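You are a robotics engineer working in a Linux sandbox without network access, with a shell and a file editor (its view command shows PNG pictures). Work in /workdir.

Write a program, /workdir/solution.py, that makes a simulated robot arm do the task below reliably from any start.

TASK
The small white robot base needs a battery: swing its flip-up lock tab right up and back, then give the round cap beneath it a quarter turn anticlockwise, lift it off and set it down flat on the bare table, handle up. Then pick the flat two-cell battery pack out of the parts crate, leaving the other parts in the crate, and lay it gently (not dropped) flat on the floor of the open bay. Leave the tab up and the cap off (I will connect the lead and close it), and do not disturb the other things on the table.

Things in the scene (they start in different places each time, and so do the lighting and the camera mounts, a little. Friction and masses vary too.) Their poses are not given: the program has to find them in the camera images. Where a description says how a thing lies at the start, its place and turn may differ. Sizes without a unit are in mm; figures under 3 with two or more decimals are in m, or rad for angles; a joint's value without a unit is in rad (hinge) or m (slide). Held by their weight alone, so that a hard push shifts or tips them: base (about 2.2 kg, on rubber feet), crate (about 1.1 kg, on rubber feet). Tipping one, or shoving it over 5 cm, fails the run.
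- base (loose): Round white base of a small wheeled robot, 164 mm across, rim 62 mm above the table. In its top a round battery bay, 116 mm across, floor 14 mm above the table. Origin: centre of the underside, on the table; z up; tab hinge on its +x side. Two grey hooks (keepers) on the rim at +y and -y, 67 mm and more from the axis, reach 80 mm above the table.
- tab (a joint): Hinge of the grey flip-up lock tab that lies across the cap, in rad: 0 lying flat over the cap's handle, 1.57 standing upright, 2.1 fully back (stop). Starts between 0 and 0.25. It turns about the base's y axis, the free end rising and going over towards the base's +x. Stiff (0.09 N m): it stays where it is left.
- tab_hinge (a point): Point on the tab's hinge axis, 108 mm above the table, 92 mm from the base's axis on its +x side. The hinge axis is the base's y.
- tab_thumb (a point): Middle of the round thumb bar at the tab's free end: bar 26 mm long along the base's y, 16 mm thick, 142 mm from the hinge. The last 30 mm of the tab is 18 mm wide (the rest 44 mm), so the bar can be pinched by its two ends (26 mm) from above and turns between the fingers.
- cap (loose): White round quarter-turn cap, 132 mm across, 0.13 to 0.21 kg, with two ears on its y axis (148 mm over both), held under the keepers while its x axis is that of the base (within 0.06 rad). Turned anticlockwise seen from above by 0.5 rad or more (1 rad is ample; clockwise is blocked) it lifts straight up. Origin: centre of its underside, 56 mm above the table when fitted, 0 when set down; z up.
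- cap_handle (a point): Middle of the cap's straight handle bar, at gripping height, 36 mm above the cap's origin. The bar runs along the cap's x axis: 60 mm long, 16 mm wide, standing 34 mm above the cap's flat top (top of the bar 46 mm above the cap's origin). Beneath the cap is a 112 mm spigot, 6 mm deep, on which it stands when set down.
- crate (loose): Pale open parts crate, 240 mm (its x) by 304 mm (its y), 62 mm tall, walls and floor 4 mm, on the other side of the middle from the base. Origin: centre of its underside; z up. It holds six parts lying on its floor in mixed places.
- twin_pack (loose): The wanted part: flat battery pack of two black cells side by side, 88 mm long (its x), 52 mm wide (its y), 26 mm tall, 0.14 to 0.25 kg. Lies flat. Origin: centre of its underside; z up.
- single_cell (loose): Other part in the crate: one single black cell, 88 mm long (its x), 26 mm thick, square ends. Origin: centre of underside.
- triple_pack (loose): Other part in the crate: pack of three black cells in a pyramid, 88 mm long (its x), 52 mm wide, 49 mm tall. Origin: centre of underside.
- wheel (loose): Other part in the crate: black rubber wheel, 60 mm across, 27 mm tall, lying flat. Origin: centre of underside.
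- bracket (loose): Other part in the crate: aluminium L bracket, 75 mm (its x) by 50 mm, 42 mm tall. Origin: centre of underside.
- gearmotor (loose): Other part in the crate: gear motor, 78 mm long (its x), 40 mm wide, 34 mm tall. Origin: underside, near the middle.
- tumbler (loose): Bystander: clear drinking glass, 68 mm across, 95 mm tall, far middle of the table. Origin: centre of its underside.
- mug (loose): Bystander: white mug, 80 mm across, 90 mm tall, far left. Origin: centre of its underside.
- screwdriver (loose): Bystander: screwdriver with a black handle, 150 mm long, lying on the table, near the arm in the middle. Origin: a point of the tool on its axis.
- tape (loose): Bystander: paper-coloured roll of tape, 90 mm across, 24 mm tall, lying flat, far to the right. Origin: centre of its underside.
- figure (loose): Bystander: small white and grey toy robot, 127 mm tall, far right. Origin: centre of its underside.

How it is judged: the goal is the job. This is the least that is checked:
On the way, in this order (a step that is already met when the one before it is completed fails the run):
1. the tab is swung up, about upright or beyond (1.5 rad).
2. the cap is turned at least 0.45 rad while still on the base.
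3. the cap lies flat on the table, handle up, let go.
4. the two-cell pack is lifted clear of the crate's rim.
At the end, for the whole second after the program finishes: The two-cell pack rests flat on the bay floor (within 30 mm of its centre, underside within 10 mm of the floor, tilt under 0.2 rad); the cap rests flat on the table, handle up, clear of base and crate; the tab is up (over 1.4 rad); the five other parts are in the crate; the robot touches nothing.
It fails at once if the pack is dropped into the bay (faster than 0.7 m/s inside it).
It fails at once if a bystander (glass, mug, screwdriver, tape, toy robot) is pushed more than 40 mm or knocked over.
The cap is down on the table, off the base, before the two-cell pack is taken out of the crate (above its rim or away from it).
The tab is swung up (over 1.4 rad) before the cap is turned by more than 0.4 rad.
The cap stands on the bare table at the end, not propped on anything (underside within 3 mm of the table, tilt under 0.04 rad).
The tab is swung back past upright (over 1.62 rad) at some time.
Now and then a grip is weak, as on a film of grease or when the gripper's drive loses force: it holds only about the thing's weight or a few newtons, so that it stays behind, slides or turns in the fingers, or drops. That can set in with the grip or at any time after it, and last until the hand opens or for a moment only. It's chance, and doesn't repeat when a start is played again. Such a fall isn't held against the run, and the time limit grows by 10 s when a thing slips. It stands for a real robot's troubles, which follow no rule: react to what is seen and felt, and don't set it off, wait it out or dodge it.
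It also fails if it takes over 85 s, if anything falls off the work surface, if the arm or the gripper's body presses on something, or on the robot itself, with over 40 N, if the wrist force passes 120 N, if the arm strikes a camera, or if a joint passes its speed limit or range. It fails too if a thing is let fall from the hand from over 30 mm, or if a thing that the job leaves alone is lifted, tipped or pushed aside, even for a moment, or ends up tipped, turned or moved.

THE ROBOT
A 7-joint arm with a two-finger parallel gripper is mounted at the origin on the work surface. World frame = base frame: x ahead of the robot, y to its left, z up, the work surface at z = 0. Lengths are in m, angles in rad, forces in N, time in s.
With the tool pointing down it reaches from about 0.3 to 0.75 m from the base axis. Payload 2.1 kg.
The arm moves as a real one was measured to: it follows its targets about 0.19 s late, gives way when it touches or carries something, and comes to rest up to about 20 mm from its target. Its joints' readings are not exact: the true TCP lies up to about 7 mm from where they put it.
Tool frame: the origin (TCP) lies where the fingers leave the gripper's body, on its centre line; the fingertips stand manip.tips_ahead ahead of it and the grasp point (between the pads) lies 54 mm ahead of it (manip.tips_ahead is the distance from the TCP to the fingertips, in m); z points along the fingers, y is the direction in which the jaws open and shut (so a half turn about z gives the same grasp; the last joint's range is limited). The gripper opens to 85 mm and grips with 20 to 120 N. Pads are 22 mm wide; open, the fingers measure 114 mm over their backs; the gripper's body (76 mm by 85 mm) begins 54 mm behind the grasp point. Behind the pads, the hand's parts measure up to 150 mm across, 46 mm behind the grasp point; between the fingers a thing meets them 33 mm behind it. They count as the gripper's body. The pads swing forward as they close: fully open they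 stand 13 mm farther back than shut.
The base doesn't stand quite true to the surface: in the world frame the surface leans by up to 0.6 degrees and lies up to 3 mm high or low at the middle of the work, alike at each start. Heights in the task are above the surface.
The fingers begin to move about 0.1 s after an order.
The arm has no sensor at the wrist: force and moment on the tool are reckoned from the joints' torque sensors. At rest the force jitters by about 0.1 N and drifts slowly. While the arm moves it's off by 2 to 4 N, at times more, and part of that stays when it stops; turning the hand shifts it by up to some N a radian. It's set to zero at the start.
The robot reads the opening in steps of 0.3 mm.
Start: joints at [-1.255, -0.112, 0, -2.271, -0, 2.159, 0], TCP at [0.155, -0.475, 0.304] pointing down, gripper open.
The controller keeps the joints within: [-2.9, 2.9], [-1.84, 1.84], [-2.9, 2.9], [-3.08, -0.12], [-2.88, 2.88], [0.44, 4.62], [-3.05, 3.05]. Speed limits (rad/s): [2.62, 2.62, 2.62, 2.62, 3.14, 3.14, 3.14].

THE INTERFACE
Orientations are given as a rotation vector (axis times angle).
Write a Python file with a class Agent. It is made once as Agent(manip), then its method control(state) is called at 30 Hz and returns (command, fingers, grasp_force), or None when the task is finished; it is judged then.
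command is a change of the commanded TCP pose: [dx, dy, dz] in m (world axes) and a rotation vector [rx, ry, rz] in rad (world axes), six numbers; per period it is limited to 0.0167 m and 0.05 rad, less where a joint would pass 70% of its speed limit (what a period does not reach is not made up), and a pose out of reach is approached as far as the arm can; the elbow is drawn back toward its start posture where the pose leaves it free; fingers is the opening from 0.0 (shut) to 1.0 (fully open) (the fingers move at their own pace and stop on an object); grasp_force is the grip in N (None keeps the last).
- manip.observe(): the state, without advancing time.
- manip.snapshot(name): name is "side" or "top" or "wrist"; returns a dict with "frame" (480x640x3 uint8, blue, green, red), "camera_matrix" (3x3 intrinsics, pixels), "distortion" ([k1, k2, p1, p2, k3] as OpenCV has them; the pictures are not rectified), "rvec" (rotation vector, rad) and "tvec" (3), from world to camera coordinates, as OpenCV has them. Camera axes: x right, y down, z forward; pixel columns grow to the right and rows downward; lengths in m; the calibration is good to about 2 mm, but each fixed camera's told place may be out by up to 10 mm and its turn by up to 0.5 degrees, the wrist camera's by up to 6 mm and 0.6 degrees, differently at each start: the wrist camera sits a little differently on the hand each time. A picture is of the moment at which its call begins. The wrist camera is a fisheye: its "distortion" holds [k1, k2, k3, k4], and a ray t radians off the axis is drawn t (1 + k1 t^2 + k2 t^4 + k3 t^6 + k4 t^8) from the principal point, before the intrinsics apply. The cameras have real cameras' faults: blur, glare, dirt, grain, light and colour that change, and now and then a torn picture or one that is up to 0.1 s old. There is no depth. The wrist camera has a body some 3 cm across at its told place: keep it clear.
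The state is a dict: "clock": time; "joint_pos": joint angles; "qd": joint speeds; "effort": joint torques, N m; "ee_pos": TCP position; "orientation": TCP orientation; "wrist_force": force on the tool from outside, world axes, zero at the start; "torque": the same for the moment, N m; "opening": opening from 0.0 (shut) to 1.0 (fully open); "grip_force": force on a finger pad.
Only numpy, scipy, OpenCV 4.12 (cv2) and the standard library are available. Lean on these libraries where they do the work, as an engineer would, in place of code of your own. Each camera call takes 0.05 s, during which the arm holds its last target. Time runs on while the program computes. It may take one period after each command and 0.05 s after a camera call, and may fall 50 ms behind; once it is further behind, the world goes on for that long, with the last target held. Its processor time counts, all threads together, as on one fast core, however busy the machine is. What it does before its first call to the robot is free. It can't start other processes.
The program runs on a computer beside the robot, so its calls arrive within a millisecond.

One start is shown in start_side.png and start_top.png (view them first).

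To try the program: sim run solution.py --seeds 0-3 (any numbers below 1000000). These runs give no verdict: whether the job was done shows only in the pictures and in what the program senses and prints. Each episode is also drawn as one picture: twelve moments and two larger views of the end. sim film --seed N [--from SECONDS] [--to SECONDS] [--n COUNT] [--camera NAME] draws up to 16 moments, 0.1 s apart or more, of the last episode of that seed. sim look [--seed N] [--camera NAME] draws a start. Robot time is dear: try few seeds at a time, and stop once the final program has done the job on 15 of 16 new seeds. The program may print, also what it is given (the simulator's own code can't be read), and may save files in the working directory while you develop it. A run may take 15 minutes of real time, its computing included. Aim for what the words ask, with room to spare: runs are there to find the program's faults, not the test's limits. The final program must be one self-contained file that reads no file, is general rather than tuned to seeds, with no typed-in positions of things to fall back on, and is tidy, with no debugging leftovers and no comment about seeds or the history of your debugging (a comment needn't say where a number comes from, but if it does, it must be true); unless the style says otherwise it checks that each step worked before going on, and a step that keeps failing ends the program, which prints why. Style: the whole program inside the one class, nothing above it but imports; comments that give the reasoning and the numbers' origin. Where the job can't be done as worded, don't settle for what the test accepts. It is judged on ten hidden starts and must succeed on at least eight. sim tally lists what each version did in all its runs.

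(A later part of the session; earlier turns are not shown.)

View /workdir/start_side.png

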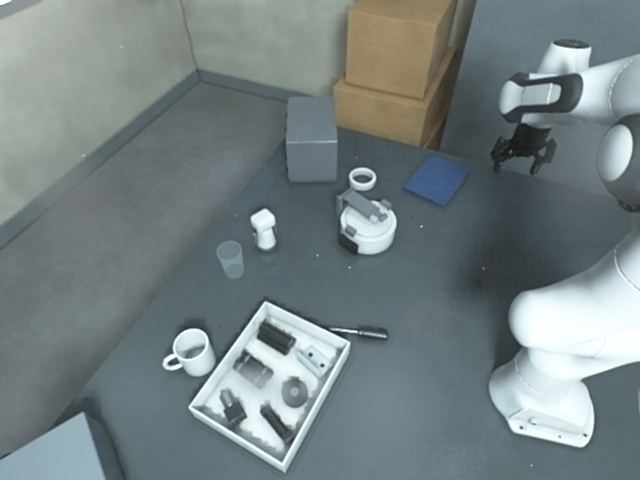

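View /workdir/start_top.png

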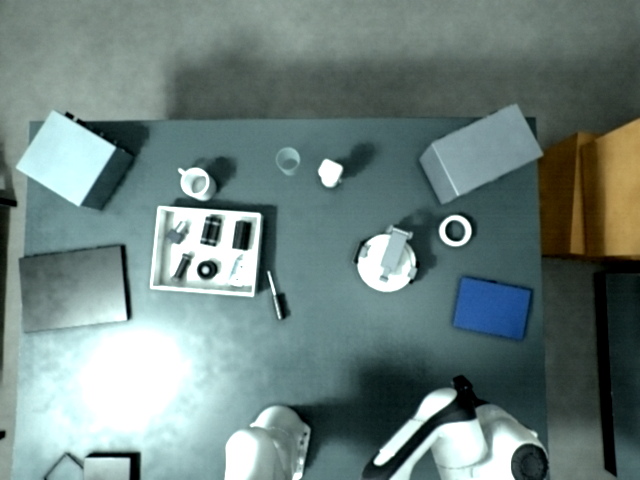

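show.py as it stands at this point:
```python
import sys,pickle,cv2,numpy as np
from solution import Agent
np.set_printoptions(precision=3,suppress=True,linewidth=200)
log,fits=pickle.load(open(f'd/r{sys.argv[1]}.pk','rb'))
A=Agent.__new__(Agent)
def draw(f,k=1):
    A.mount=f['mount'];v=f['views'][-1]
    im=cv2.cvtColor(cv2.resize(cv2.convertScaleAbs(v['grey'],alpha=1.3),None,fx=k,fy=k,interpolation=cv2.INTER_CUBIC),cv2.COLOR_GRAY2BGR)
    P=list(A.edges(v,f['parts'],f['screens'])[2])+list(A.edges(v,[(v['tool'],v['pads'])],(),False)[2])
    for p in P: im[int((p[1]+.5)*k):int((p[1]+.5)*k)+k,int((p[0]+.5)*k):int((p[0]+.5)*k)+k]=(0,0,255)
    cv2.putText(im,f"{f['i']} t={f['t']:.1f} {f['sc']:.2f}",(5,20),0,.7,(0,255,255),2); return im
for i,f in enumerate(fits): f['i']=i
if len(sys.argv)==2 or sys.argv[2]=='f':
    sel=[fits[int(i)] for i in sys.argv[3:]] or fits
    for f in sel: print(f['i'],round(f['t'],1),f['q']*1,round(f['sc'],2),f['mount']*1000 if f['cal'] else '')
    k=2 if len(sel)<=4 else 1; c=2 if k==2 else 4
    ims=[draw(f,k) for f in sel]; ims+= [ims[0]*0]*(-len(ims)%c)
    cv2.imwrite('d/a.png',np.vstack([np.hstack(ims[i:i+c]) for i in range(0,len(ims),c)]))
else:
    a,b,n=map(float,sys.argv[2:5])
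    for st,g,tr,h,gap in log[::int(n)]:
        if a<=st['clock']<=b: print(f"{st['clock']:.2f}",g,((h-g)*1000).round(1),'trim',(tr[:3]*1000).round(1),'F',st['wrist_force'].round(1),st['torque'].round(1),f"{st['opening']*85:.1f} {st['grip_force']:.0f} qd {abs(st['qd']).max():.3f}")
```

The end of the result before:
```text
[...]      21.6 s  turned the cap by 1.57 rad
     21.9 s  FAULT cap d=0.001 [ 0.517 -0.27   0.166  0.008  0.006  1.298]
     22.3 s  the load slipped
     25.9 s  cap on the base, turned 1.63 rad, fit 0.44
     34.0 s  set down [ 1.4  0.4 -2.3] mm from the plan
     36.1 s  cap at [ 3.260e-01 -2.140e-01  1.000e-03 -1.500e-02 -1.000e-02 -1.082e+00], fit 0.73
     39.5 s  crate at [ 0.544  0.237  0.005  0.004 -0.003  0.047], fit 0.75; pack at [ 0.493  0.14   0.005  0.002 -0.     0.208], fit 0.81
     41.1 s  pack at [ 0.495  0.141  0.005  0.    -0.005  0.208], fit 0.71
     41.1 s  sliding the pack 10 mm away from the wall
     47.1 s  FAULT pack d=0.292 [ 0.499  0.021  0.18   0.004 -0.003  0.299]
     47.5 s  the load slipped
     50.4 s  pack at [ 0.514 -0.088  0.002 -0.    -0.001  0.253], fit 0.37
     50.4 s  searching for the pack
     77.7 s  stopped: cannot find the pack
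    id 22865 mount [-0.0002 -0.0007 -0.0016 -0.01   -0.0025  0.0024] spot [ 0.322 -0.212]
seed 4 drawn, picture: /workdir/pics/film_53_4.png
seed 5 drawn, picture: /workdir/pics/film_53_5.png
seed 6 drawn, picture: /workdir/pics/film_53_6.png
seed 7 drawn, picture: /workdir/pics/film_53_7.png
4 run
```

```bash
cd /workdir; cat > bestof.py <<'E'
import sys,pickle,subprocess
_,F=pickle.load(open(f'd/r{sys.argv[1]}.pk','rb'));b={}
for i,f in enumerate(F):
    k=f['views'][-1]['t']
    if k>float(sys.argv[2]) and (k not in b or f['sc']>F[b[k]]['sc']): b[k]=i
subprocess.run(['python3','show.py',sys.argv[1],'f']+[str(i) for i in b.values()])
E
python3 bestof.py 22865 50; cp d/a.png d/c.png; python3 bestof.py 22861 24
```

View /workdir/d/a.png

View /workdir/d/c.png

View /workdir/d/b.png

```text
17 50.3 [ 0.514 -0.088  0.002 -0.    -0.001  0.253] 0.37 
29 52.3 [ 0.513 -0.108  0.017  0.005  0.435 -1.229] 0.37 
38 58.8 [0.584 0.106 0.099 0.843 0.346 0.027] 0.54 
46 66.0 [ 0.503 -0.05   0.045  0.378 -0.515 -1.404] 0.41 
61 72.7 [ 0.49  -0.119  0.074  0.188 -0.567 -1.356] 0.34 
7 25.3 [ 0.357 -0.23   0.009 -0.022  0.039  0.777] 0.08 
8 27.1 [ 0.335 -0.231  0.003 -0.024  0.022 -1.34 ] 0.82 
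20 35.4 [ 0.337 -0.23   0.001 -0.015  0.001 -1.322] 0.62 
22 38.5 [ 0.517  0.235  0.004  0.     0.    -0.12 ] 0.79 
27 40.3 [ 0.519  0.235  0.006 -0.019 -0.011 -0.12 ] 0.72 
29 46.8 [ 0.515  0.134  0.004  0.11  -0.037  0.086] 0.46 
32 48.8 [ 0.505  0.303  0.087  0.267 -0.005 -0.119] 0.53 
47 53.8 [ 0.514  0.331  0.054  0.662 -0.021 -0.15 ] 0.54 
66 60.2 [ 0.483  0.122  0.048  0.156  0.118 -0.114] 0.52 
78 66.7 [ 0.494  0.13   0.027  0.707 -0.065  0.135] 0.53
```

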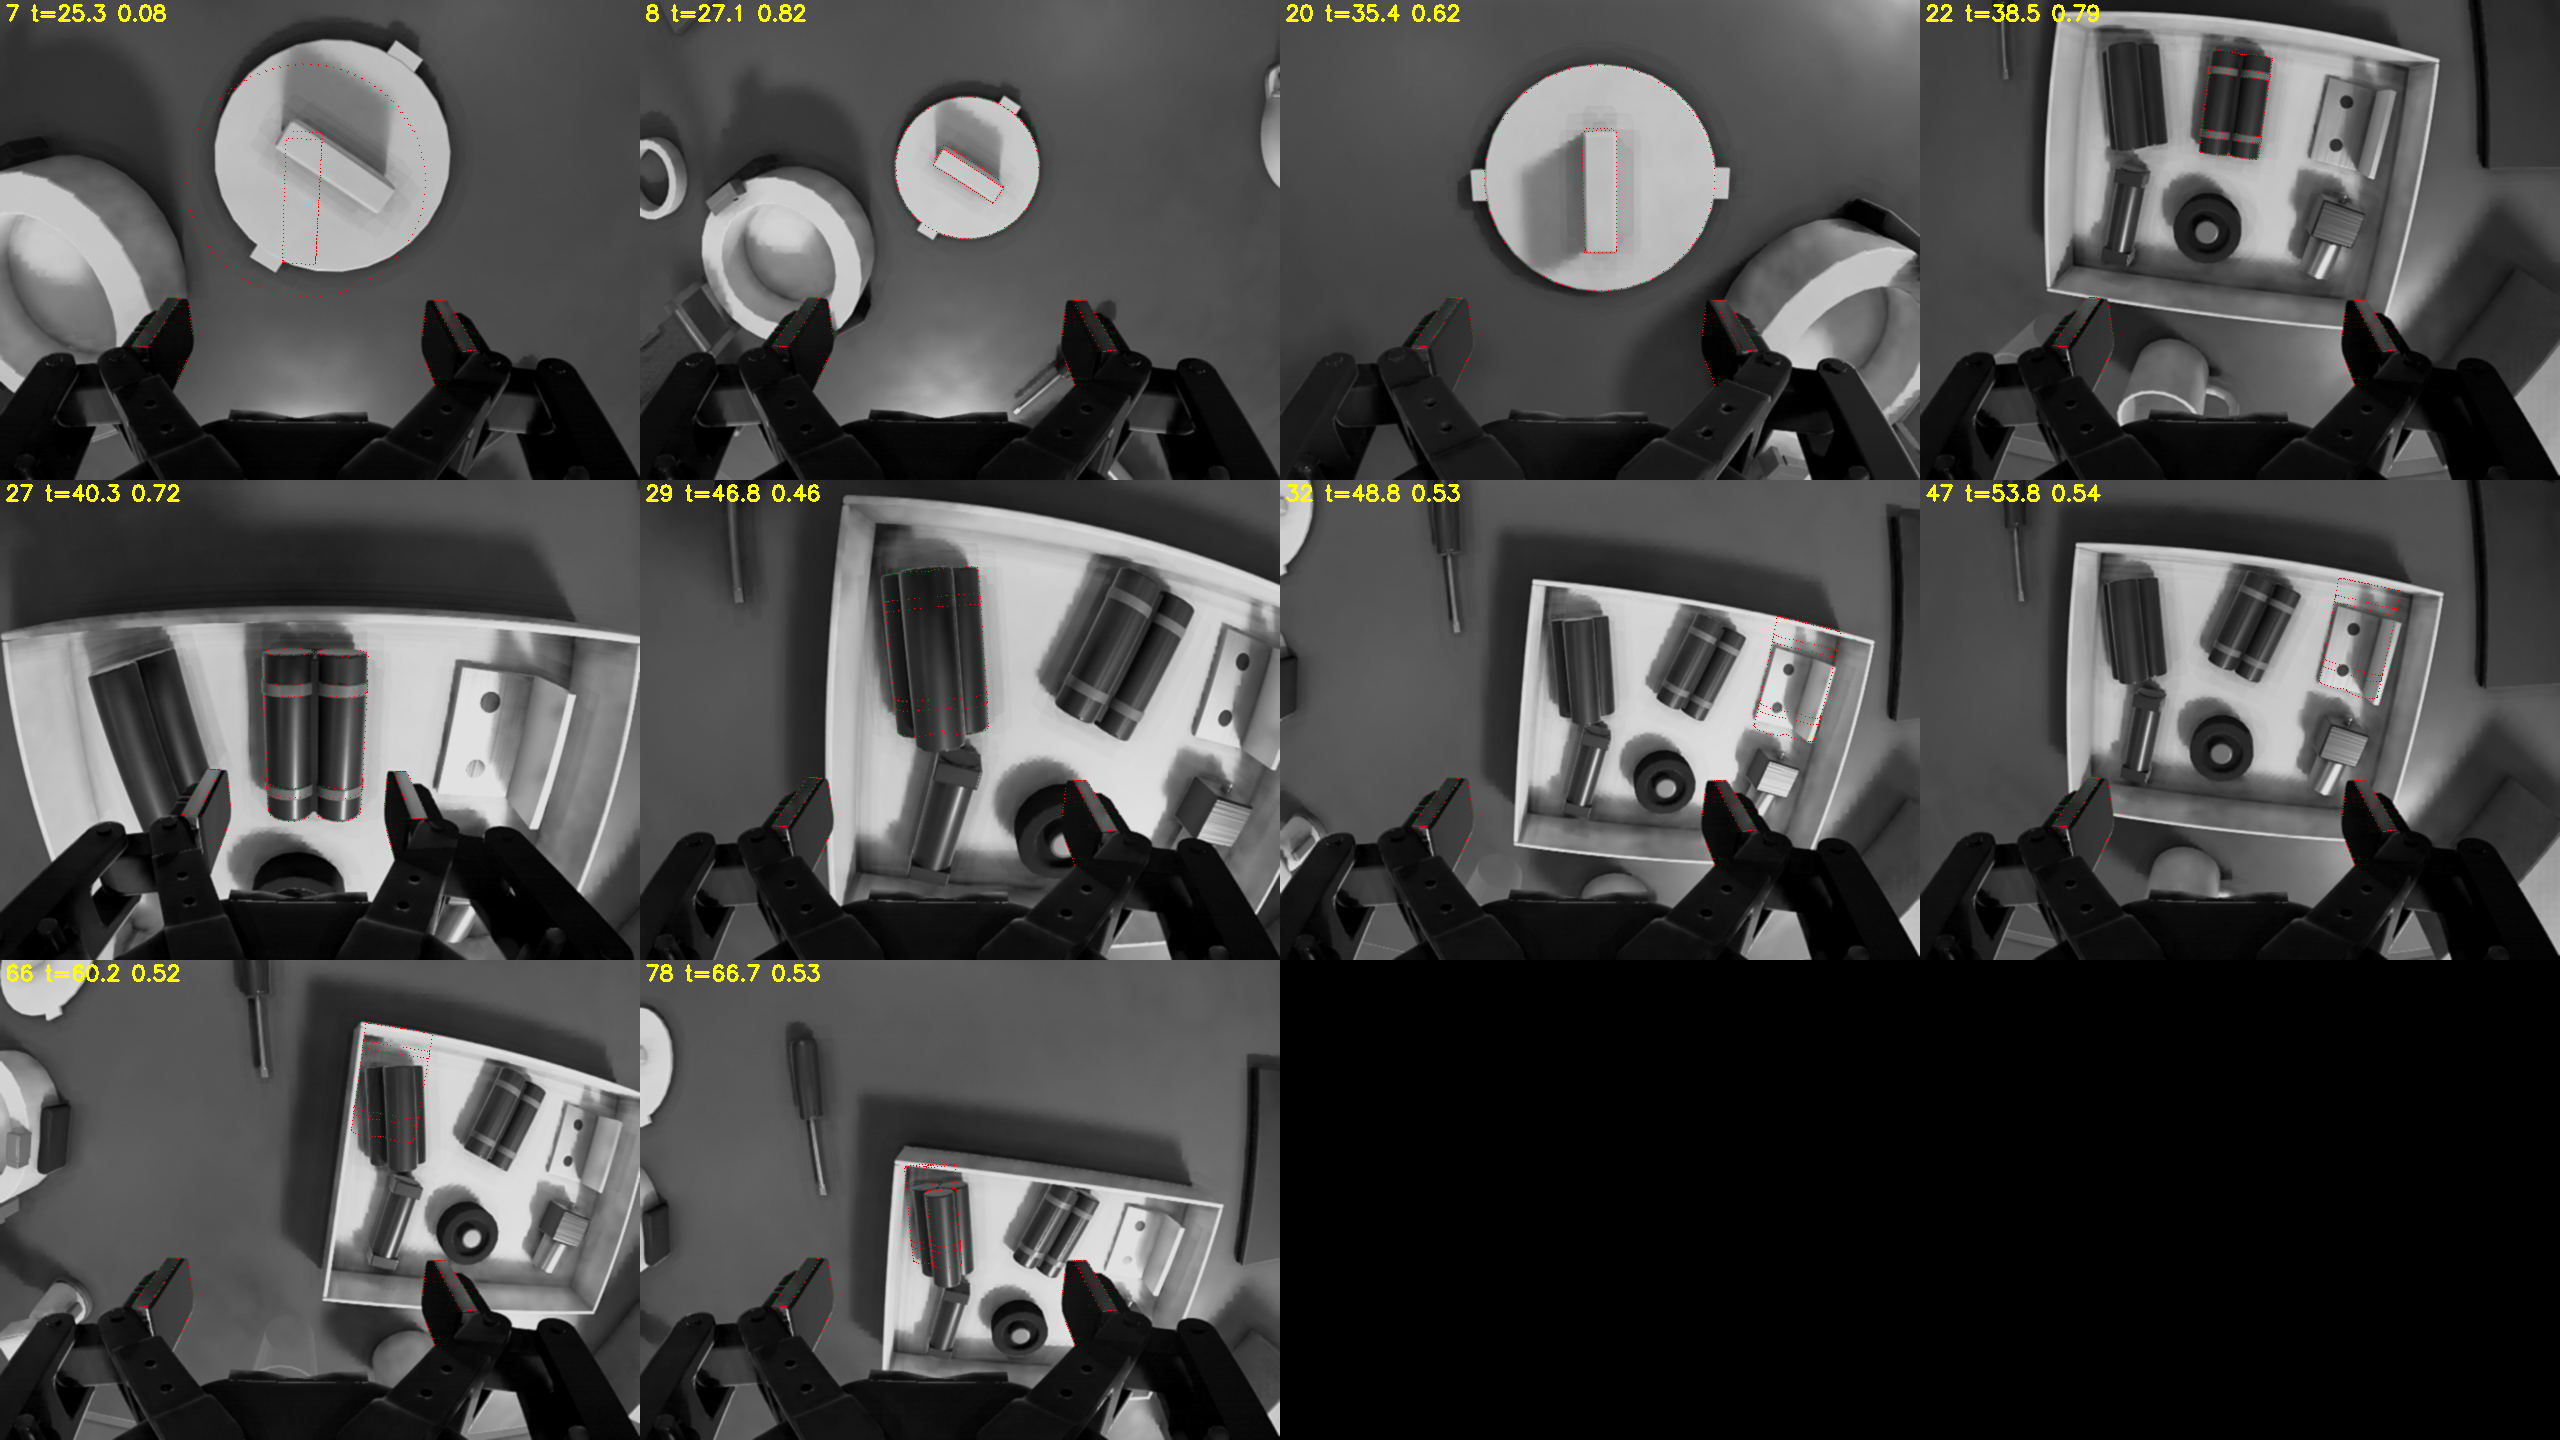

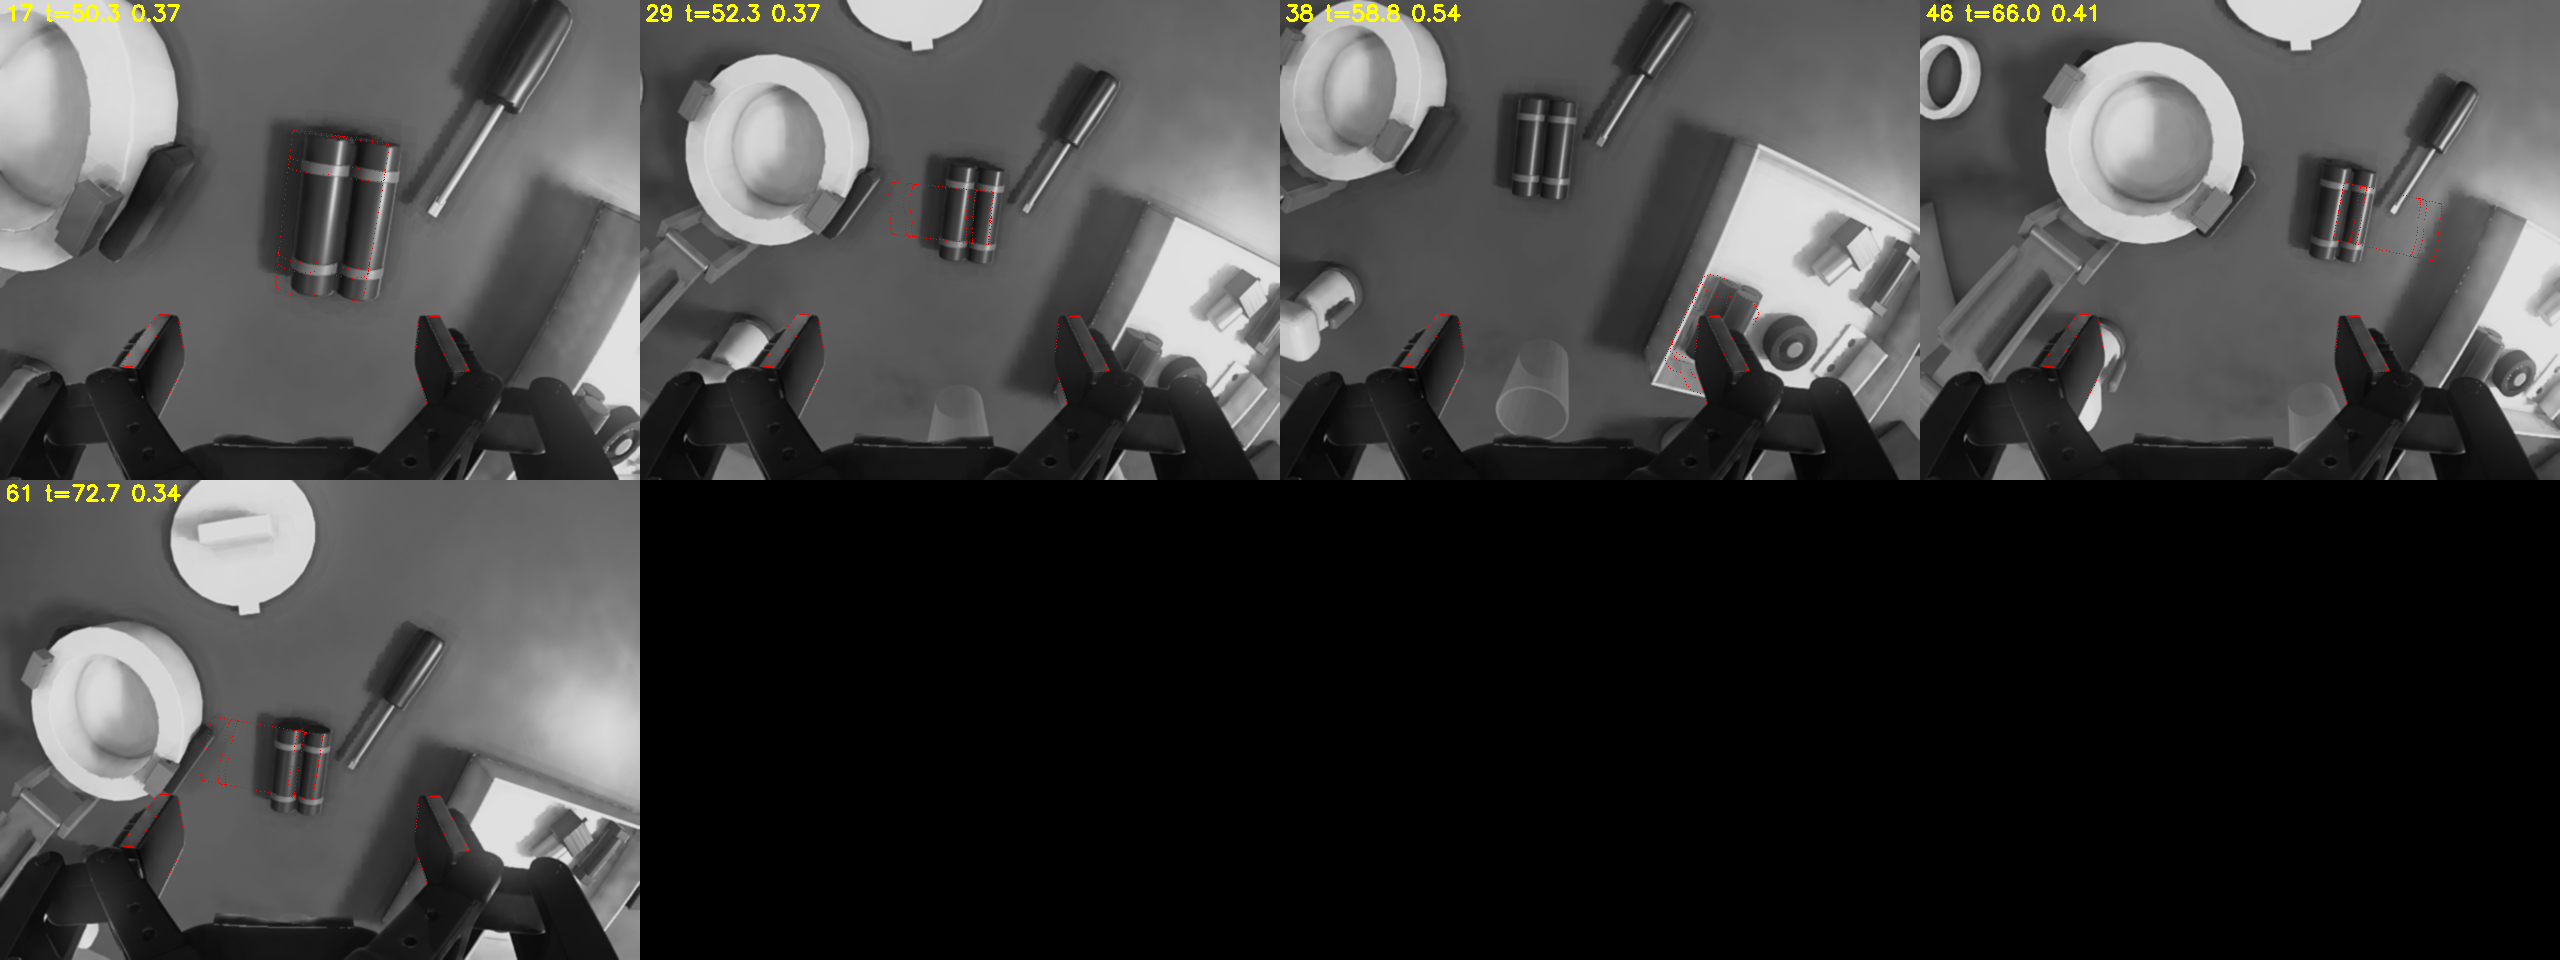

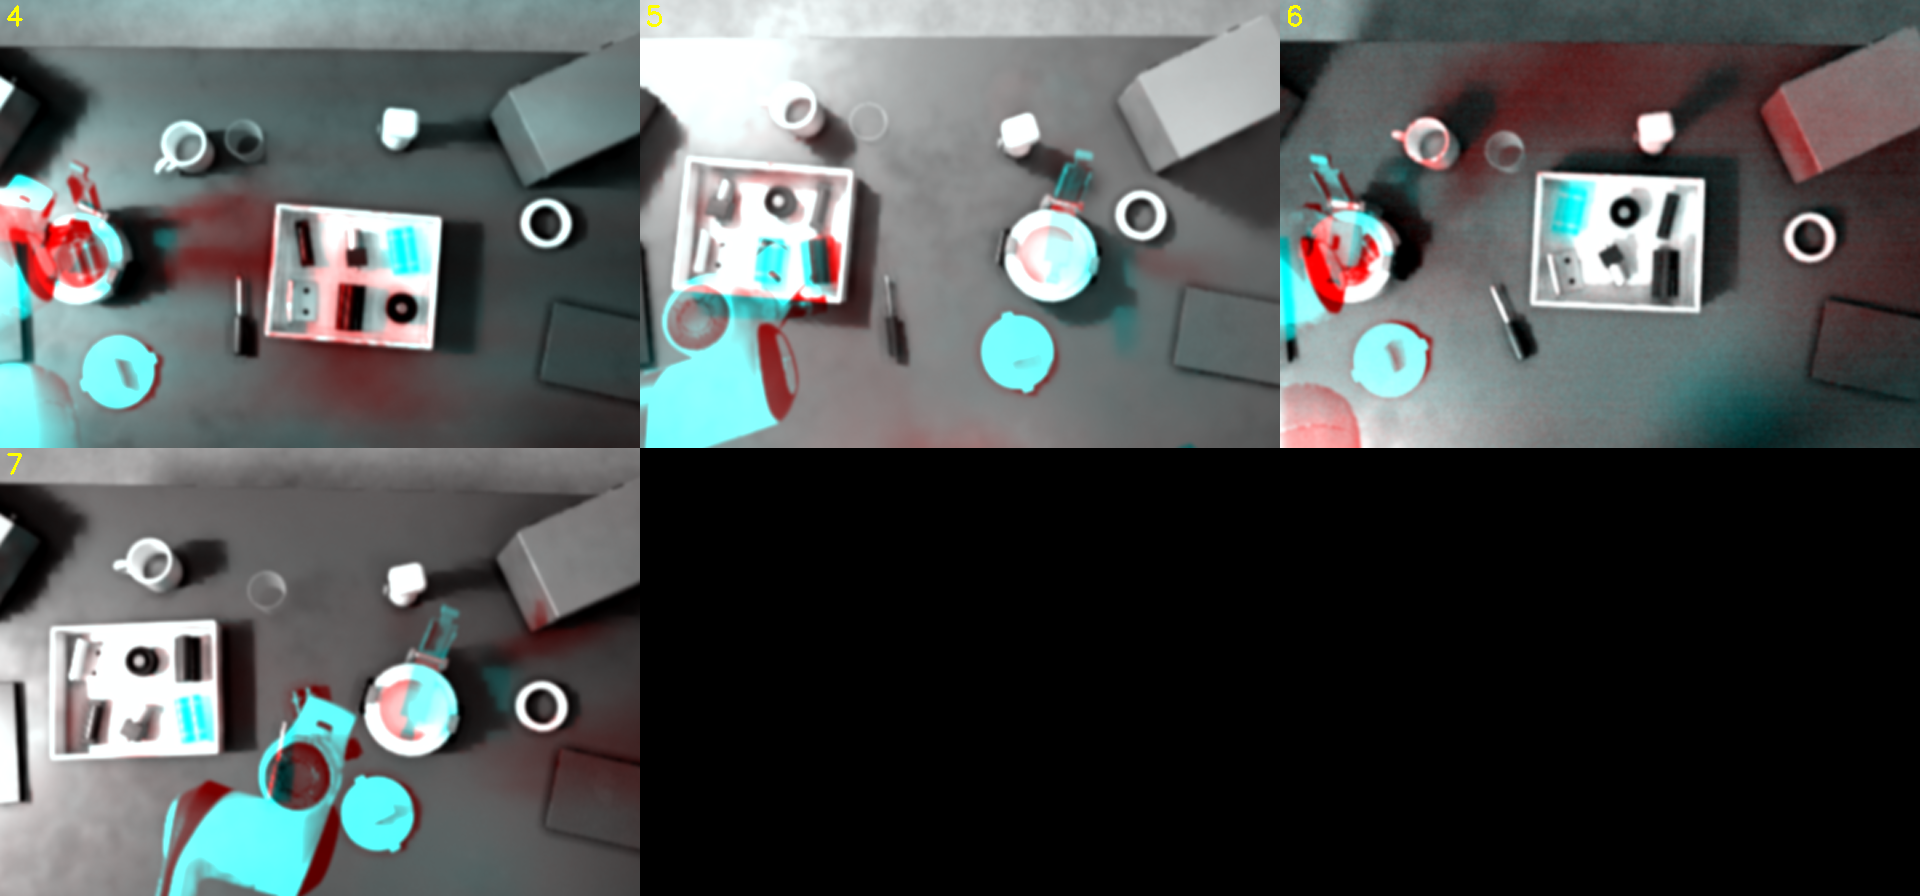

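```bash
cd /workdir; python3 show.py 22863 57.6 60.2 3 | cut -c1-180;  python3 show.py 22863 64.2 66.4 3 | cut -c1-180; python3 show.py 22864 62 64.6 3 | cut -c1-180; python3 bestof.py 22863 55.5; sim film --seed 4 --from 58 --to 66.5 --n 16 --camera wrist
```

```text
57.61 [ 0.56  -0.256  0.082  0.    -0.002  0.07 ] [0.1 0.4 9.4 1.9 5.7 0.3] trim [ 5.4 -0.   5. ] F [ 3.7  0.7 -0.3] [ 0.1 -0.5  0.1] 59.2 0 qd 0.207
57.71 [ 0.56  -0.256  0.081  0.    -0.002  0.07 ] [0.2 0.3 2.6 0.3 2.7 0.3] trim [ 6.5 -0.7 -0.4] F [ 4.4  0.1 -0.5] [-0.  -0.6  0.2] 59.2 0 qd 0.122
57.81 [ 0.56  -0.256  0.081  0.    -0.002  0.07 ] [ 0.2  0.3  0.1 -0.2  1.8  0.3] trim [ 6.4 -0.8 -0.7] F [4.3 0.3 1. ] [ 0.  -0.5  0.1] 59.2 0 qd 0.022
57.91 [ 0.56  -0.256  0.081  0.    -0.002  0.07 ] [ 0.1  0.3 -0.6 -0.2  2.1  0.3] trim [ 6.4 -0.9 -0.5] F [4.3 0.  0.6] [-0.  -0.6  0.2] 59.2 0 qd 0.005
58.01 [ 0.56  -0.256  0.081  0.    -0.002  0.07 ] [ 0.2  0.3 -0.6 -0.4  1.6  0.3] trim [ 6.4 -0.9 -0.5] F [4.3 0.3 0.6] [ 0.  -0.6  0.2] 59.2 0 qd 0.008
58.11 [ 0.56  -0.256  0.081  0.    -0.002  0.07 ] [ 0.3  0.2 -0.6 -0.6  1.   0.3] trim [ 6.4 -0.9 -0.5] F [-0.2  1.3 16.8] [0.4 0.5 0.2] 50.8 21 qd 0.020
58.21 [ 0.56  -0.256  0.081  0.    -0.002  0.07 ] [ 0.5 -0.  -0.1 -1.   0.1  0. ] trim [ 6.4 -0.9 -0.5] F [2.3 0.5 2.4] [ 0.2 -0.2  0.1] 49.8 63 qd 0.006
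58.31 [ 0.56  -0.256  0.082  0.    -0.002  0.07 ] [ 0.5 -0.  -0.7 -1.   0.2  0. ] trim [ 0.3  1.9 13.4] F [2.2 0.1 2.8] [ 0.1 -0.1  0.1] 49.8 63 qd 0.001
58.41 [ 0.56  -0.256  0.086  0.    -0.002  0.07 ] [ 0.5 -0.1 -4.8 -1.1 -0.1  0. ] trim [-5.4  4.4 23.5] F [ 2.9 -0.4 -1.9] [-0.  -0.3  0.2] 49.8 62 qd 0.002
58.51 [ 0.56  -0.256  0.096  0.    -0.002  0.07 ] [  0.6  -0.2 -13.4  -1.4  -0.7  -0.1] trim [-7.   4.9 30.6] F [ 3.4 -0.5 -2.6] [-0.1 -0.3  0.2] 49.8 62 qd 0.069
58.61 [ 0.56  -0.256  0.112  0.    -0.002  0.07 ] [  0.5  -0.2 -22.6  -1.8  -2.1  -0.3] trim [-7.2  4.7 33.3] F [ 3.1  0.2 -3.1] [ 0.  -0.3  0.1] 49.8 62 qd 0.213
58.71 [ 0.56  -0.256  0.131  0.    -0.002  0.07 ] [  0.5  -0.1 -28.1  -1.2  -1.9  -0.3] trim [-6.6  4.3 30.7] F [ 3.5  1.  -2.9] [ 0.2 -0.3  0.1] 49.8 62 qd 0.338
58.81 [ 0.56  -0.256  0.151  0.    -0.002  0.07 ] [  0.5   0.1 -28.2   0.3  -0.2  -0.2] trim [-5.6  3.7 24. ] F [ 2.6  0.4 -2.1] [ 0.1 -0.2  0.1] 49.8 62 qd 0.409
58.91 [ 0.56  -0.256  0.166  0.    -0.002  0.07 ] [  0.6   0.2 -22.9   0.2  -2.   -0.2] trim [-0.6  1.4 16. ] F [ 4.2 -0.4 -1.8] [-0.  -0.6  0.2] 49.8 62 qd 0.384
59.01 [ 0.56  -0.256  0.176  0.    -0.002  0.07 ] [  0.    0.6 -14.8   0.3  -3.2  -0.1] trim [1.5 0.5 9.5] F [ 2.8 -2.  -1.3] [-0.3 -0.4  0.2] 49.8 62 qd 0.311
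59.11 [ 0.56  -0.256  0.18   0.    -0.002  0.07 ] [-0.4  0.9 -6.8  1.7 -1.1 -0. ] trim [1.4 0.5 6.8] F [ 4.   0.8 -0.7] [ 0.1 -0.5  0.1] 49.8 62 qd 0.215
59.21 [ 0.56  -0.256  0.181  0.    -0.002  0.07 ] [ 0.1  0.7 -1.9  2.1 -0.4  0. ] trim [1.  0.7 8.5] F [ 4.1  2.3 -1.1] [ 0.4 -0.6  0. ] 49.8 62 qd 0.061
59.31 [ 0.56  -0.256  0.181  0.    -0.002  0.07 ] [ 0.5  0.4 -1.1  2.1 -0.7 -0. ] trim [-4.2  4.   8.5] F [ 4.8  0.3 -0.7] [ 0.  -0.6  0.1] 49.8 62 qd 0.002
59.41 [ 0.56  -0.255  0.181  0.    -0.002  0.071] [ 1.2 -1.  -1.1  1.9 -0.6 -0.3] trim [-7.1  7.5  7.7] F [ 4.6  0.1 -0.9] [-0.  -0.6  0.2] 49.8 62 qd 0.007
59.51 [ 0.558 -0.251  0.181  0.    -0.002  0.072] [ 1.9 -4.  -1.7  1.9  1.4 -0.8] trim [-10.1  12.    8.8] F [ 4.9  0.4 -1.6] [ 0.1 -0.7  0.1] 49.8 62 qd 0.084
59.61 [ 0.555 -0.244  0.181  0.    -0.002  0.074] [ 2.6 -8.2 -2.7  0.8  1.6 -2.6] trim [-13.4  17.1  10.5] F [ 3.8 -0.3 -2.4] [ 0.  -0.5  0.1] 49.8 62 qd 0.202
59.71 [ 0.549 -0.234  0.181  0.    -0.002  0.078] [  4.3 -12.7  -3.2  -0.2   0.2  -4.5] trim [-16.8  22.5  12.1] F [ 4.3 -0.8 -2.7] [-0.1 -0.6  0.2] 49.8 62 qd 0.297
59.81 [ 0.542 -0.219  0.181  0.    -0.002  0.083] [  6.9 -17.1  -2.7  -0.4  -1.   -6.4] trim [-20.5  27.8  12.9] F [ 4.3 -1.  -2.6] [-0.1 -0.6  0.2] 49.8 62 qd 0.403
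59.91 [ 0.533 -0.199  0.181  0.    -0.002  0.091] [ 10.  -21.6  -1.3  -0.5  -2.   -8.3] trim [-23.5  32.6  13.2] F [ 4.2 -1.4 -2.4] [-0.1 -0.6  0.2] 49.8 62 qd 0.515
60.01 [ 0.522 -0.175  0.181  0.    -0.001  0.1  ] [ 12.8 -26.2   0.2  -0.8  -3.3 -10.3] trim [-25.3  36.8  13.3] F [ 3.9 -1.  -2.4] [-0.1 -0.5  0.1] 49.8 62 qd 0.629
60.11 [ 0.509 -0.146  0.181  0.    -0.001  0.111] [ 14.8 -30.6   1.1  -1.   -4.1 -12.3] trim [-25.7  40.   13. ] F [ 4.  -1.1 -2.8] [-0.1 -0.6  0.1] 49.8 62 qd 0.706
64.22 [ 0.534  0.344  0.15  -0.069  0.194  0.34 ] [ 1.9  1.2 -0.9 -0.9  0.5  0.4] trim [2.5 1.5 6.7] F [ 4.7 -0.9 -2.6] [ 0.1 -1.   0.3] 49.5 66 qd 0.051
64.33 [ 0.534  0.344  0.15  -0.069  0.194  0.34 ] [ 2.4  0.2 -1.1 -0.5  1.1 -0.4] trim [1.7 1.3 7. ] F [ 4.9 -0.3 -1.8] [ 0.1 -0.9  0.3] 49.5 66 qd 0.044
64.42 [ 0.534  0.344  0.15  -0.069  0.194  0.34 ] [ 2.6 -0.2 -1.2 -0.1  1.6 -0.8] trim [0.8 1.4 7.4] F [ 5.1 -0.  -2.2] [ 0.1 -1.   0.3] 49.5 66 qd 0.038
64.53 [ 0.534  0.344  0.15  -0.069  0.194  0.34 ] [ 2.4 -0.  -1.4  0.1  2.1 -0.8] trim [-0.1  1.4  7.9] F [ 5.6  0.2 -1.6] [ 0.2 -1.1  0.3] 49.5 66 qd 0.037
64.62 [ 0.534  0.344  0.15  -0.069  0.194  0.34 ] [ 2.   0.6 -1.5  0.   2.4 -0.5] trim [-0.9  1.3  8.4] F [ 5.1  0.7 -2.1] [ 0.2 -1.   0.3] 49.5 66 qd 0.042
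64.72 [ 0.534  0.344  0.15  -0.069  0.194  0.34 ] [ 1.5  1.2 -1.6 -0.3  2.5 -0. ] trim [-1.5  1.   8.9] F [ 4.3  0.5 -2. ] [ 0.2 -0.9  0.2] 49.5 66 qd 0.041
64.83 [ 0.534  0.344  0.15  -0.069  0.194  0.34 ] [ 1.2  1.7 -1.7 -0.7  2.6  0.4] trim [-1.9  0.4  9.5] F [ 5.   0.4 -2. ] [ 0.2 -1.   0.3] 49.5 66 qd 0.036
64.92 [ 0.534  0.344  0.15  -0.069  0.194  0.34 ] [ 1.   1.9 -1.8 -1.1  2.6  0.6] trim [-1.5  0.3  7.2] F [ 5.1 -0.4 -2.3] [ 0.1 -1.   0.3] 49.5 66 qd 0.033
65.03 [ 0.534  0.344  0.149 -0.069  0.194  0.34 ] [ 1.1  1.7 -0.3 -1.3  2.7  0.6] trim [ 1.7  1.8 -6.2] F [ 5.3 -0.5 -2.5] [ 0.1 -1.1  0.3] 49.5 66 qd 0.035
65.12 [ 0.534  0.344  0.142 -0.069  0.194  0.34 ] [ 1.1  1.1  5.6 -2.1  2.9  0.7] trim [  1.5   0.7 -13. ] F [ 5.2 -0.1 -1.2] [ 0.1 -1.   0.3] 49.5 66 qd 0.046
65.22 [ 0.534  0.344  0.131 -0.069  0.194  0.34 ] [ 1.1  0.2 12.7 -2.7 -0.9  0.5] trim [  1.4   0.3 -14.2] F [ 4.6  0.7 -0.7] [ 0.2 -0.9  0.2] 49.5 66 qd 0.200
65.33 [ 0.534  0.344  0.118 -0.069  0.194  0.34 ] [ 0.6 -0.6 16.2 -3.4 -5.  -0.2] trim [ 1.1  0.2 -9.7] F [ 4.7  0.5 -1.9] [ 0.2 -1.   0.2] 49.5 66 qd 0.268
65.42 [ 0.534  0.344  0.106 -0.069  0.194  0.34 ] [-0.5 -1.1 14.1 -4.7 -7.  -0.4] trim [ 0.7  0.2 -2.3] F [ 5.2  1.1 -2.5] [ 0.3 -1.   0.2] 49.5 66 qd 0.265
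65.53 [ 0.534  0.344  0.1   -0.069  0.194  0.34 ] [-1.5 -1.3  7.8 -5.8 -7.6 -0.2] trim [1.1 0.4 3.2] F [ 4.1 -0.5 -3.7] [ 0.2 -0.9  0.3] 49.5 66 qd 0.194
65.62 [ 0.532  0.343  0.103 -0.076  0.188  0.34 ] [ 0.1  0.1  0.3 -0.1 -0.7  0.1] trim [1.8 1.  1.8] F [ 1.  -2.3  8.9] [-0.5  0.2  0.3] 49.5 67 qd 0.048
65.72 [ 0.532  0.343  0.103 -0.076  0.188  0.34 ] [ 0.8  0.3  2.   0.6 -3.8  0.2] trim [1.8 1.  1.9] F [ 3.4 -0.6 -0.1] [ 0.  -0.7  0.2] 53.0 0 qd 0.031
65.83 [ 0.532  0.343  0.103 -0.076  0.188  0.34 ] [ 0.8  0.1  1.8 -1.7 -5.   0.5] trim [1.8 1.  1.9] F [ 4.4 -0.5 -0.4] [ 0.1 -0.8  0.3] 58.8 0 qd 0.039
65.92 [ 0.532  0.343  0.103 -0.076  0.188  0.34 ] [ 0.7  0.1  1.4 -3.4 -6.1  1.2] trim [ 1.8  0.6 12.5] F [ 3.6 -0.1 -0.5] [ 0.1 -0.7  0.2] 59.2 0 qd 0.028
66.03 [ 0.533  0.343  0.108 -0.076  0.188  0.34 ] [-0.2 -0.1 -3.1 -4.6 -6.7  1.6] trim [ 4.4  1.6 26.2] F [4.  0.3 0.1] [ 0.1 -0.7  0.2] 59.2 0 qd 0.013
66.12 [ 0.535  0.344  0.12  -0.076  0.188  0.34 ] [ -1.3  -0.5 -12.7  -3.2  -9.7   1.5] trim [ 5.6  1.9 32.3] F [ 4.6 -1.8 -1. ] [-0.1 -0.8  0.4] 59.2 0 qd 0.087
66.22 [ 0.539  0.346  0.137 -0.076  0.188  0.34 ] [ -1.8  -0.7 -20.8  -1.5  -9.7  -1. ] trim [ 5.5  1.8 29.8] F [ 5.   0.3 -1.3] [ 0.2 -0.9  0.3] 59.2 0 qd 0.327
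66.33 [ 0.542  0.347  0.155 -0.076  0.188  0.34 ] [ -1.4  -0.6 -21.6   1.1  -6.2  -3.2] trim [ 3.9  1.1 20.9] F [ 3.5  0.4 -0.4] [ 0.2 -0.6  0.2] 59.2 0 qd 0.442
62.08 [ 0.617 -0.089  0.106 -0.001 -0.003 -0.261] [-2.1  0.2 -1.   0.1  1.2 -2.3] trim [ 6.3 -0.9  1.1] F [-3.6  0.5 -0. ] [ 0.1  0.6 -0.5] 59.2 0 qd 0.004
62.17 [ 0.617 -0.089  0.106 -0.001 -0.003 -0.261] [-1.8  0.2 -0.7  0.   0.4 -2.3] trim [ 7.  -1.   1.4] F [-2.6 -0.3 -0.5] [ 0.   0.4 -0.2] 59.2 0 qd 0.011
62.27 [ 0.617 -0.089  0.106 -0.001 -0.003 -0.261] [-1.2  0.1 -0.2 -0.2 -0.9 -2.3] trim [ 7.5 -1.   1.5] F [-2.8 -0.1 -0.4] [ 0.   0.4 -0.3] 59.2 0 qd 0.015
62.38 [ 0.617 -0.089  0.106 -0.001 -0.003 -0.261] [-0.5  0.   0.4 -0.4 -2.3 -2.2] trim [ 7.7 -1.   1.4] F [-4.2  0.4 -0.5] [ 0.1  0.6 -0.5] 59.2 0 qd 0.014
62.48 [ 0.617 -0.089  0.106 -0.001 -0.003 -0.261] [-0.  -0.   0.9 -0.5 -3.5 -2.2] trim [ 7.8 -1.   1.2] F [-3.8  0.4 -0. ] [ 0.1  0.6 -0.5] 59.2 0 qd 0.009
62.58 [ 0.617 -0.089  0.104 -0.001 -0.003 -0.261] [ 0.3 -0.1  2.9 -0.6 -4.1 -2.2] trim [ 10.2  -1.4 -15.8] F [-3.4  0.6 -0.4] [ 0.2  0.5 -0.5] 59.2 0 qd 0.003
62.67 [ 0.617 -0.089  0.096 -0.001 -0.003 -0.261] [ 0.3 -0.1 10.3 -0.4 -2.5 -2.2] trim [  8.4  -1.  -15.4] F [-2.8 -0.1  1.5] [-0.   0.5 -0.3] 59.2 0 qd 0.093
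62.77 [ 0.617 -0.089  0.085 -0.001 -0.003 -0.261] [-0.2 -0.  13.3  0.5  5.1 -2.2] trim [ 5.6 -0.5 -0.1] F [-2.7 -0.6 -0.4] [ 0.   0.3 -0.3] 59.2 0 qd 0.207
62.88 [ 0.617 -0.089  0.081 -0.001 -0.003 -0.261] [-0.7 -0.   6.9  0.3  6.  -2.1] trim [ 5.8 -0.5  2.9] F [-3.3 -0.9 -1.3] [-0.1  0.5 -0.2] 59.2 0 qd 0.194
62.98 [ 0.617 -0.089  0.081 -0.001 -0.003 -0.261] [-0.6 -0.1  1.  -0.3  3.5 -2.1] trim [ 6.8 -0.6 -1. ] F [-1.7  0.8  0.6] [ 0.   0.5 -0.3] 59.2 0 qd 0.077
63.08 [ 0.617 -0.089  0.081 -0.001 -0.003 -0.261] [-0.7 -0.1 -0.8 -0.4  3.4 -2.1] trim [ 7.  -0.6 -0.9] F [-3.4  0.   0.4] [-0.1  0.6 -0.3] 59.2 0 qd 0.018
63.17 [ 0.617 -0.089  0.081 -0.001 -0.003 -0.261] [-0.7 -0.1 -1.2 -0.5  3.  -2.1] trim [ 7.2 -0.6 -0.6] F [-3.4 -0.4  0.2] [-0.1  0.6 -0.3] 59.2 0 qd 0.007
63.27 [ 0.617 -0.089  0.081 -0.001 -0.003 -0.261] [-0.5 -0.1 -1.1 -0.7  1.8 -2.1] trim [ 7.2 -0.6 -0.6] F [-3.  -0.9  1. ] [-0.2  0.6 -0.2] 59.2 0 qd 0.013
63.38 [ 0.617 -0.089  0.081 -0.001 -0.003 -0.261] [ 0.3 -0.2 -0.2 -1.  -0.8 -1.9] trim [ 7.2 -0.6 -0.6] F [-3.6 -0.6  0.2] [-0.1  0.7 -0.3] 49.8 62 qd 0.025
63.48 [ 0.617 -0.089  0.081 -0.001 -0.003 -0.261] [ 0.4 -0.2 -0.6 -1.  -0.8 -1.9] trim [ 6.  -0.4  2.5] F [-4.  -0.5  1.8] [-0.1  0.9 -0.2] 49.8 63 qd 0.004
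63.58 [ 0.617 -0.089  0.083 -0.001 -0.003 -0.261] [ 0.5 -0.2 -2.  -1.1 -0.9 -1.9] trim [-2.2  0.8 16.6] F [-3.7 -0.5  2.5] [-0.2  0.8 -0.2] 49.8 63 qd 0.001
63.67 [ 0.617 -0.089  0.089 -0.001 -0.003 -0.261] [ 0.6 -0.2 -7.7 -1.1 -1.4 -1.9] trim [-7.3  1.6 25.7] F [-3.2 -0.8 -2.3] [-0.1  0.6 -0.2] 49.8 62 qd 0.010
63.77 [ 0.617 -0.089  0.101 -0.001 -0.003 -0.261] [  1.3  -0.3 -16.8  -1.4  -3.7  -1.9] trim [-8.2  1.8 31.5] F [-3.1 -0.6 -4.6] [ 0.1  0.3 -0.2] 49.8 62 qd 0.106
63.88 [ 0.617 -0.089  0.118 -0.001 -0.003 -0.261] [  1.6  -0.3 -25.1  -1.2  -4.7  -2. ] trim [-8.   1.9 32.4] F [-3.5  0.8 -3.4] [ 0.2  0.6 -0.5] 49.8 62 qd 0.248
63.98 [ 0.617 -0.089  0.138 -0.001 -0.003 -0.261] [  2.   -0.3 -28.9  -0.6  -4.   -2. ] trim [-7.   1.9 28.2] F [-4.3  0.2 -3.8] [ 0.1  0.6 -0.5] 49.8 62 qd 0.358
64.08 [ 0.617 -0.089  0.156 -0.001 -0.003 -0.261] [  2.1  -0.1 -27.    0.2  -3.4  -2. ] trim [-5.2  1.8 20.7] F [-2.7 -0.5 -3.3] [ 0.   0.4 -0.3] 49.8 62 qd 0.400
64.17 [ 0.617 -0.089  0.17  -0.001 -0.003 -0.261] [  1.5   0.1 -20.8   0.6  -2.6  -1.7] trim [ 0.4  1.  13.1] F [-3.2 -0.  -1.1] [-0.   0.6 -0.3] 49.8 62 qd 0.359
64.28 [ 0.617 -0.089  0.178 -0.001 -0.003 -0.261] [  0.2   0.3 -12.8   0.8  -0.5  -1.1] trim [1.5 0.9 7.7] F [-3.  -0.2 -1.7] [ 0.   0.4 -0.3] 49.8 62 qd 0.289
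64.38 [ 0.617 -0.089  0.181 -0.001 -0.003 -0.261] [-0.2  0.3 -5.8  1.   2.3 -0.5] trim [1.2 1.  6.5] F [-3.1 -0.2 -1.8] [ 0.   0.4 -0.3] 49.8 62 qd 0.156
64.47 [ 0.617 -0.089  0.181 -0.001 -0.003 -0.261] [ 0.3  0.2 -2.5  0.8  2.7 -0.2] trim [-0.9  1.8  8.6] F [-3.5 -0.2 -2.3] [ 0.   0.5 -0.3] 49.8 62 qd 0.023
64.58 [ 0.617 -0.089  0.181 -0.001 -0.003 -0.262] [ 1.  -0.5 -2.3  0.5  2.7  1.1] trim [-8.5  5.8  8. ] F [-4.2  0.  -2.7] [ 0.   0.6 -0.5] 49.8 62 qd 0.005
34 55.9 [ 0.561 -0.256  0.006 -0.011 -0.009  0.071] 0.66 
36 62.6 [ 0.525  0.341  0.005  0.001 -0.004 -0.432] 0.67 
39 67.8 [0.519 0.339 0.02  0.045 0.031 0.348] 0.7 
picture: /workdir/pics/part_2_4.png
```

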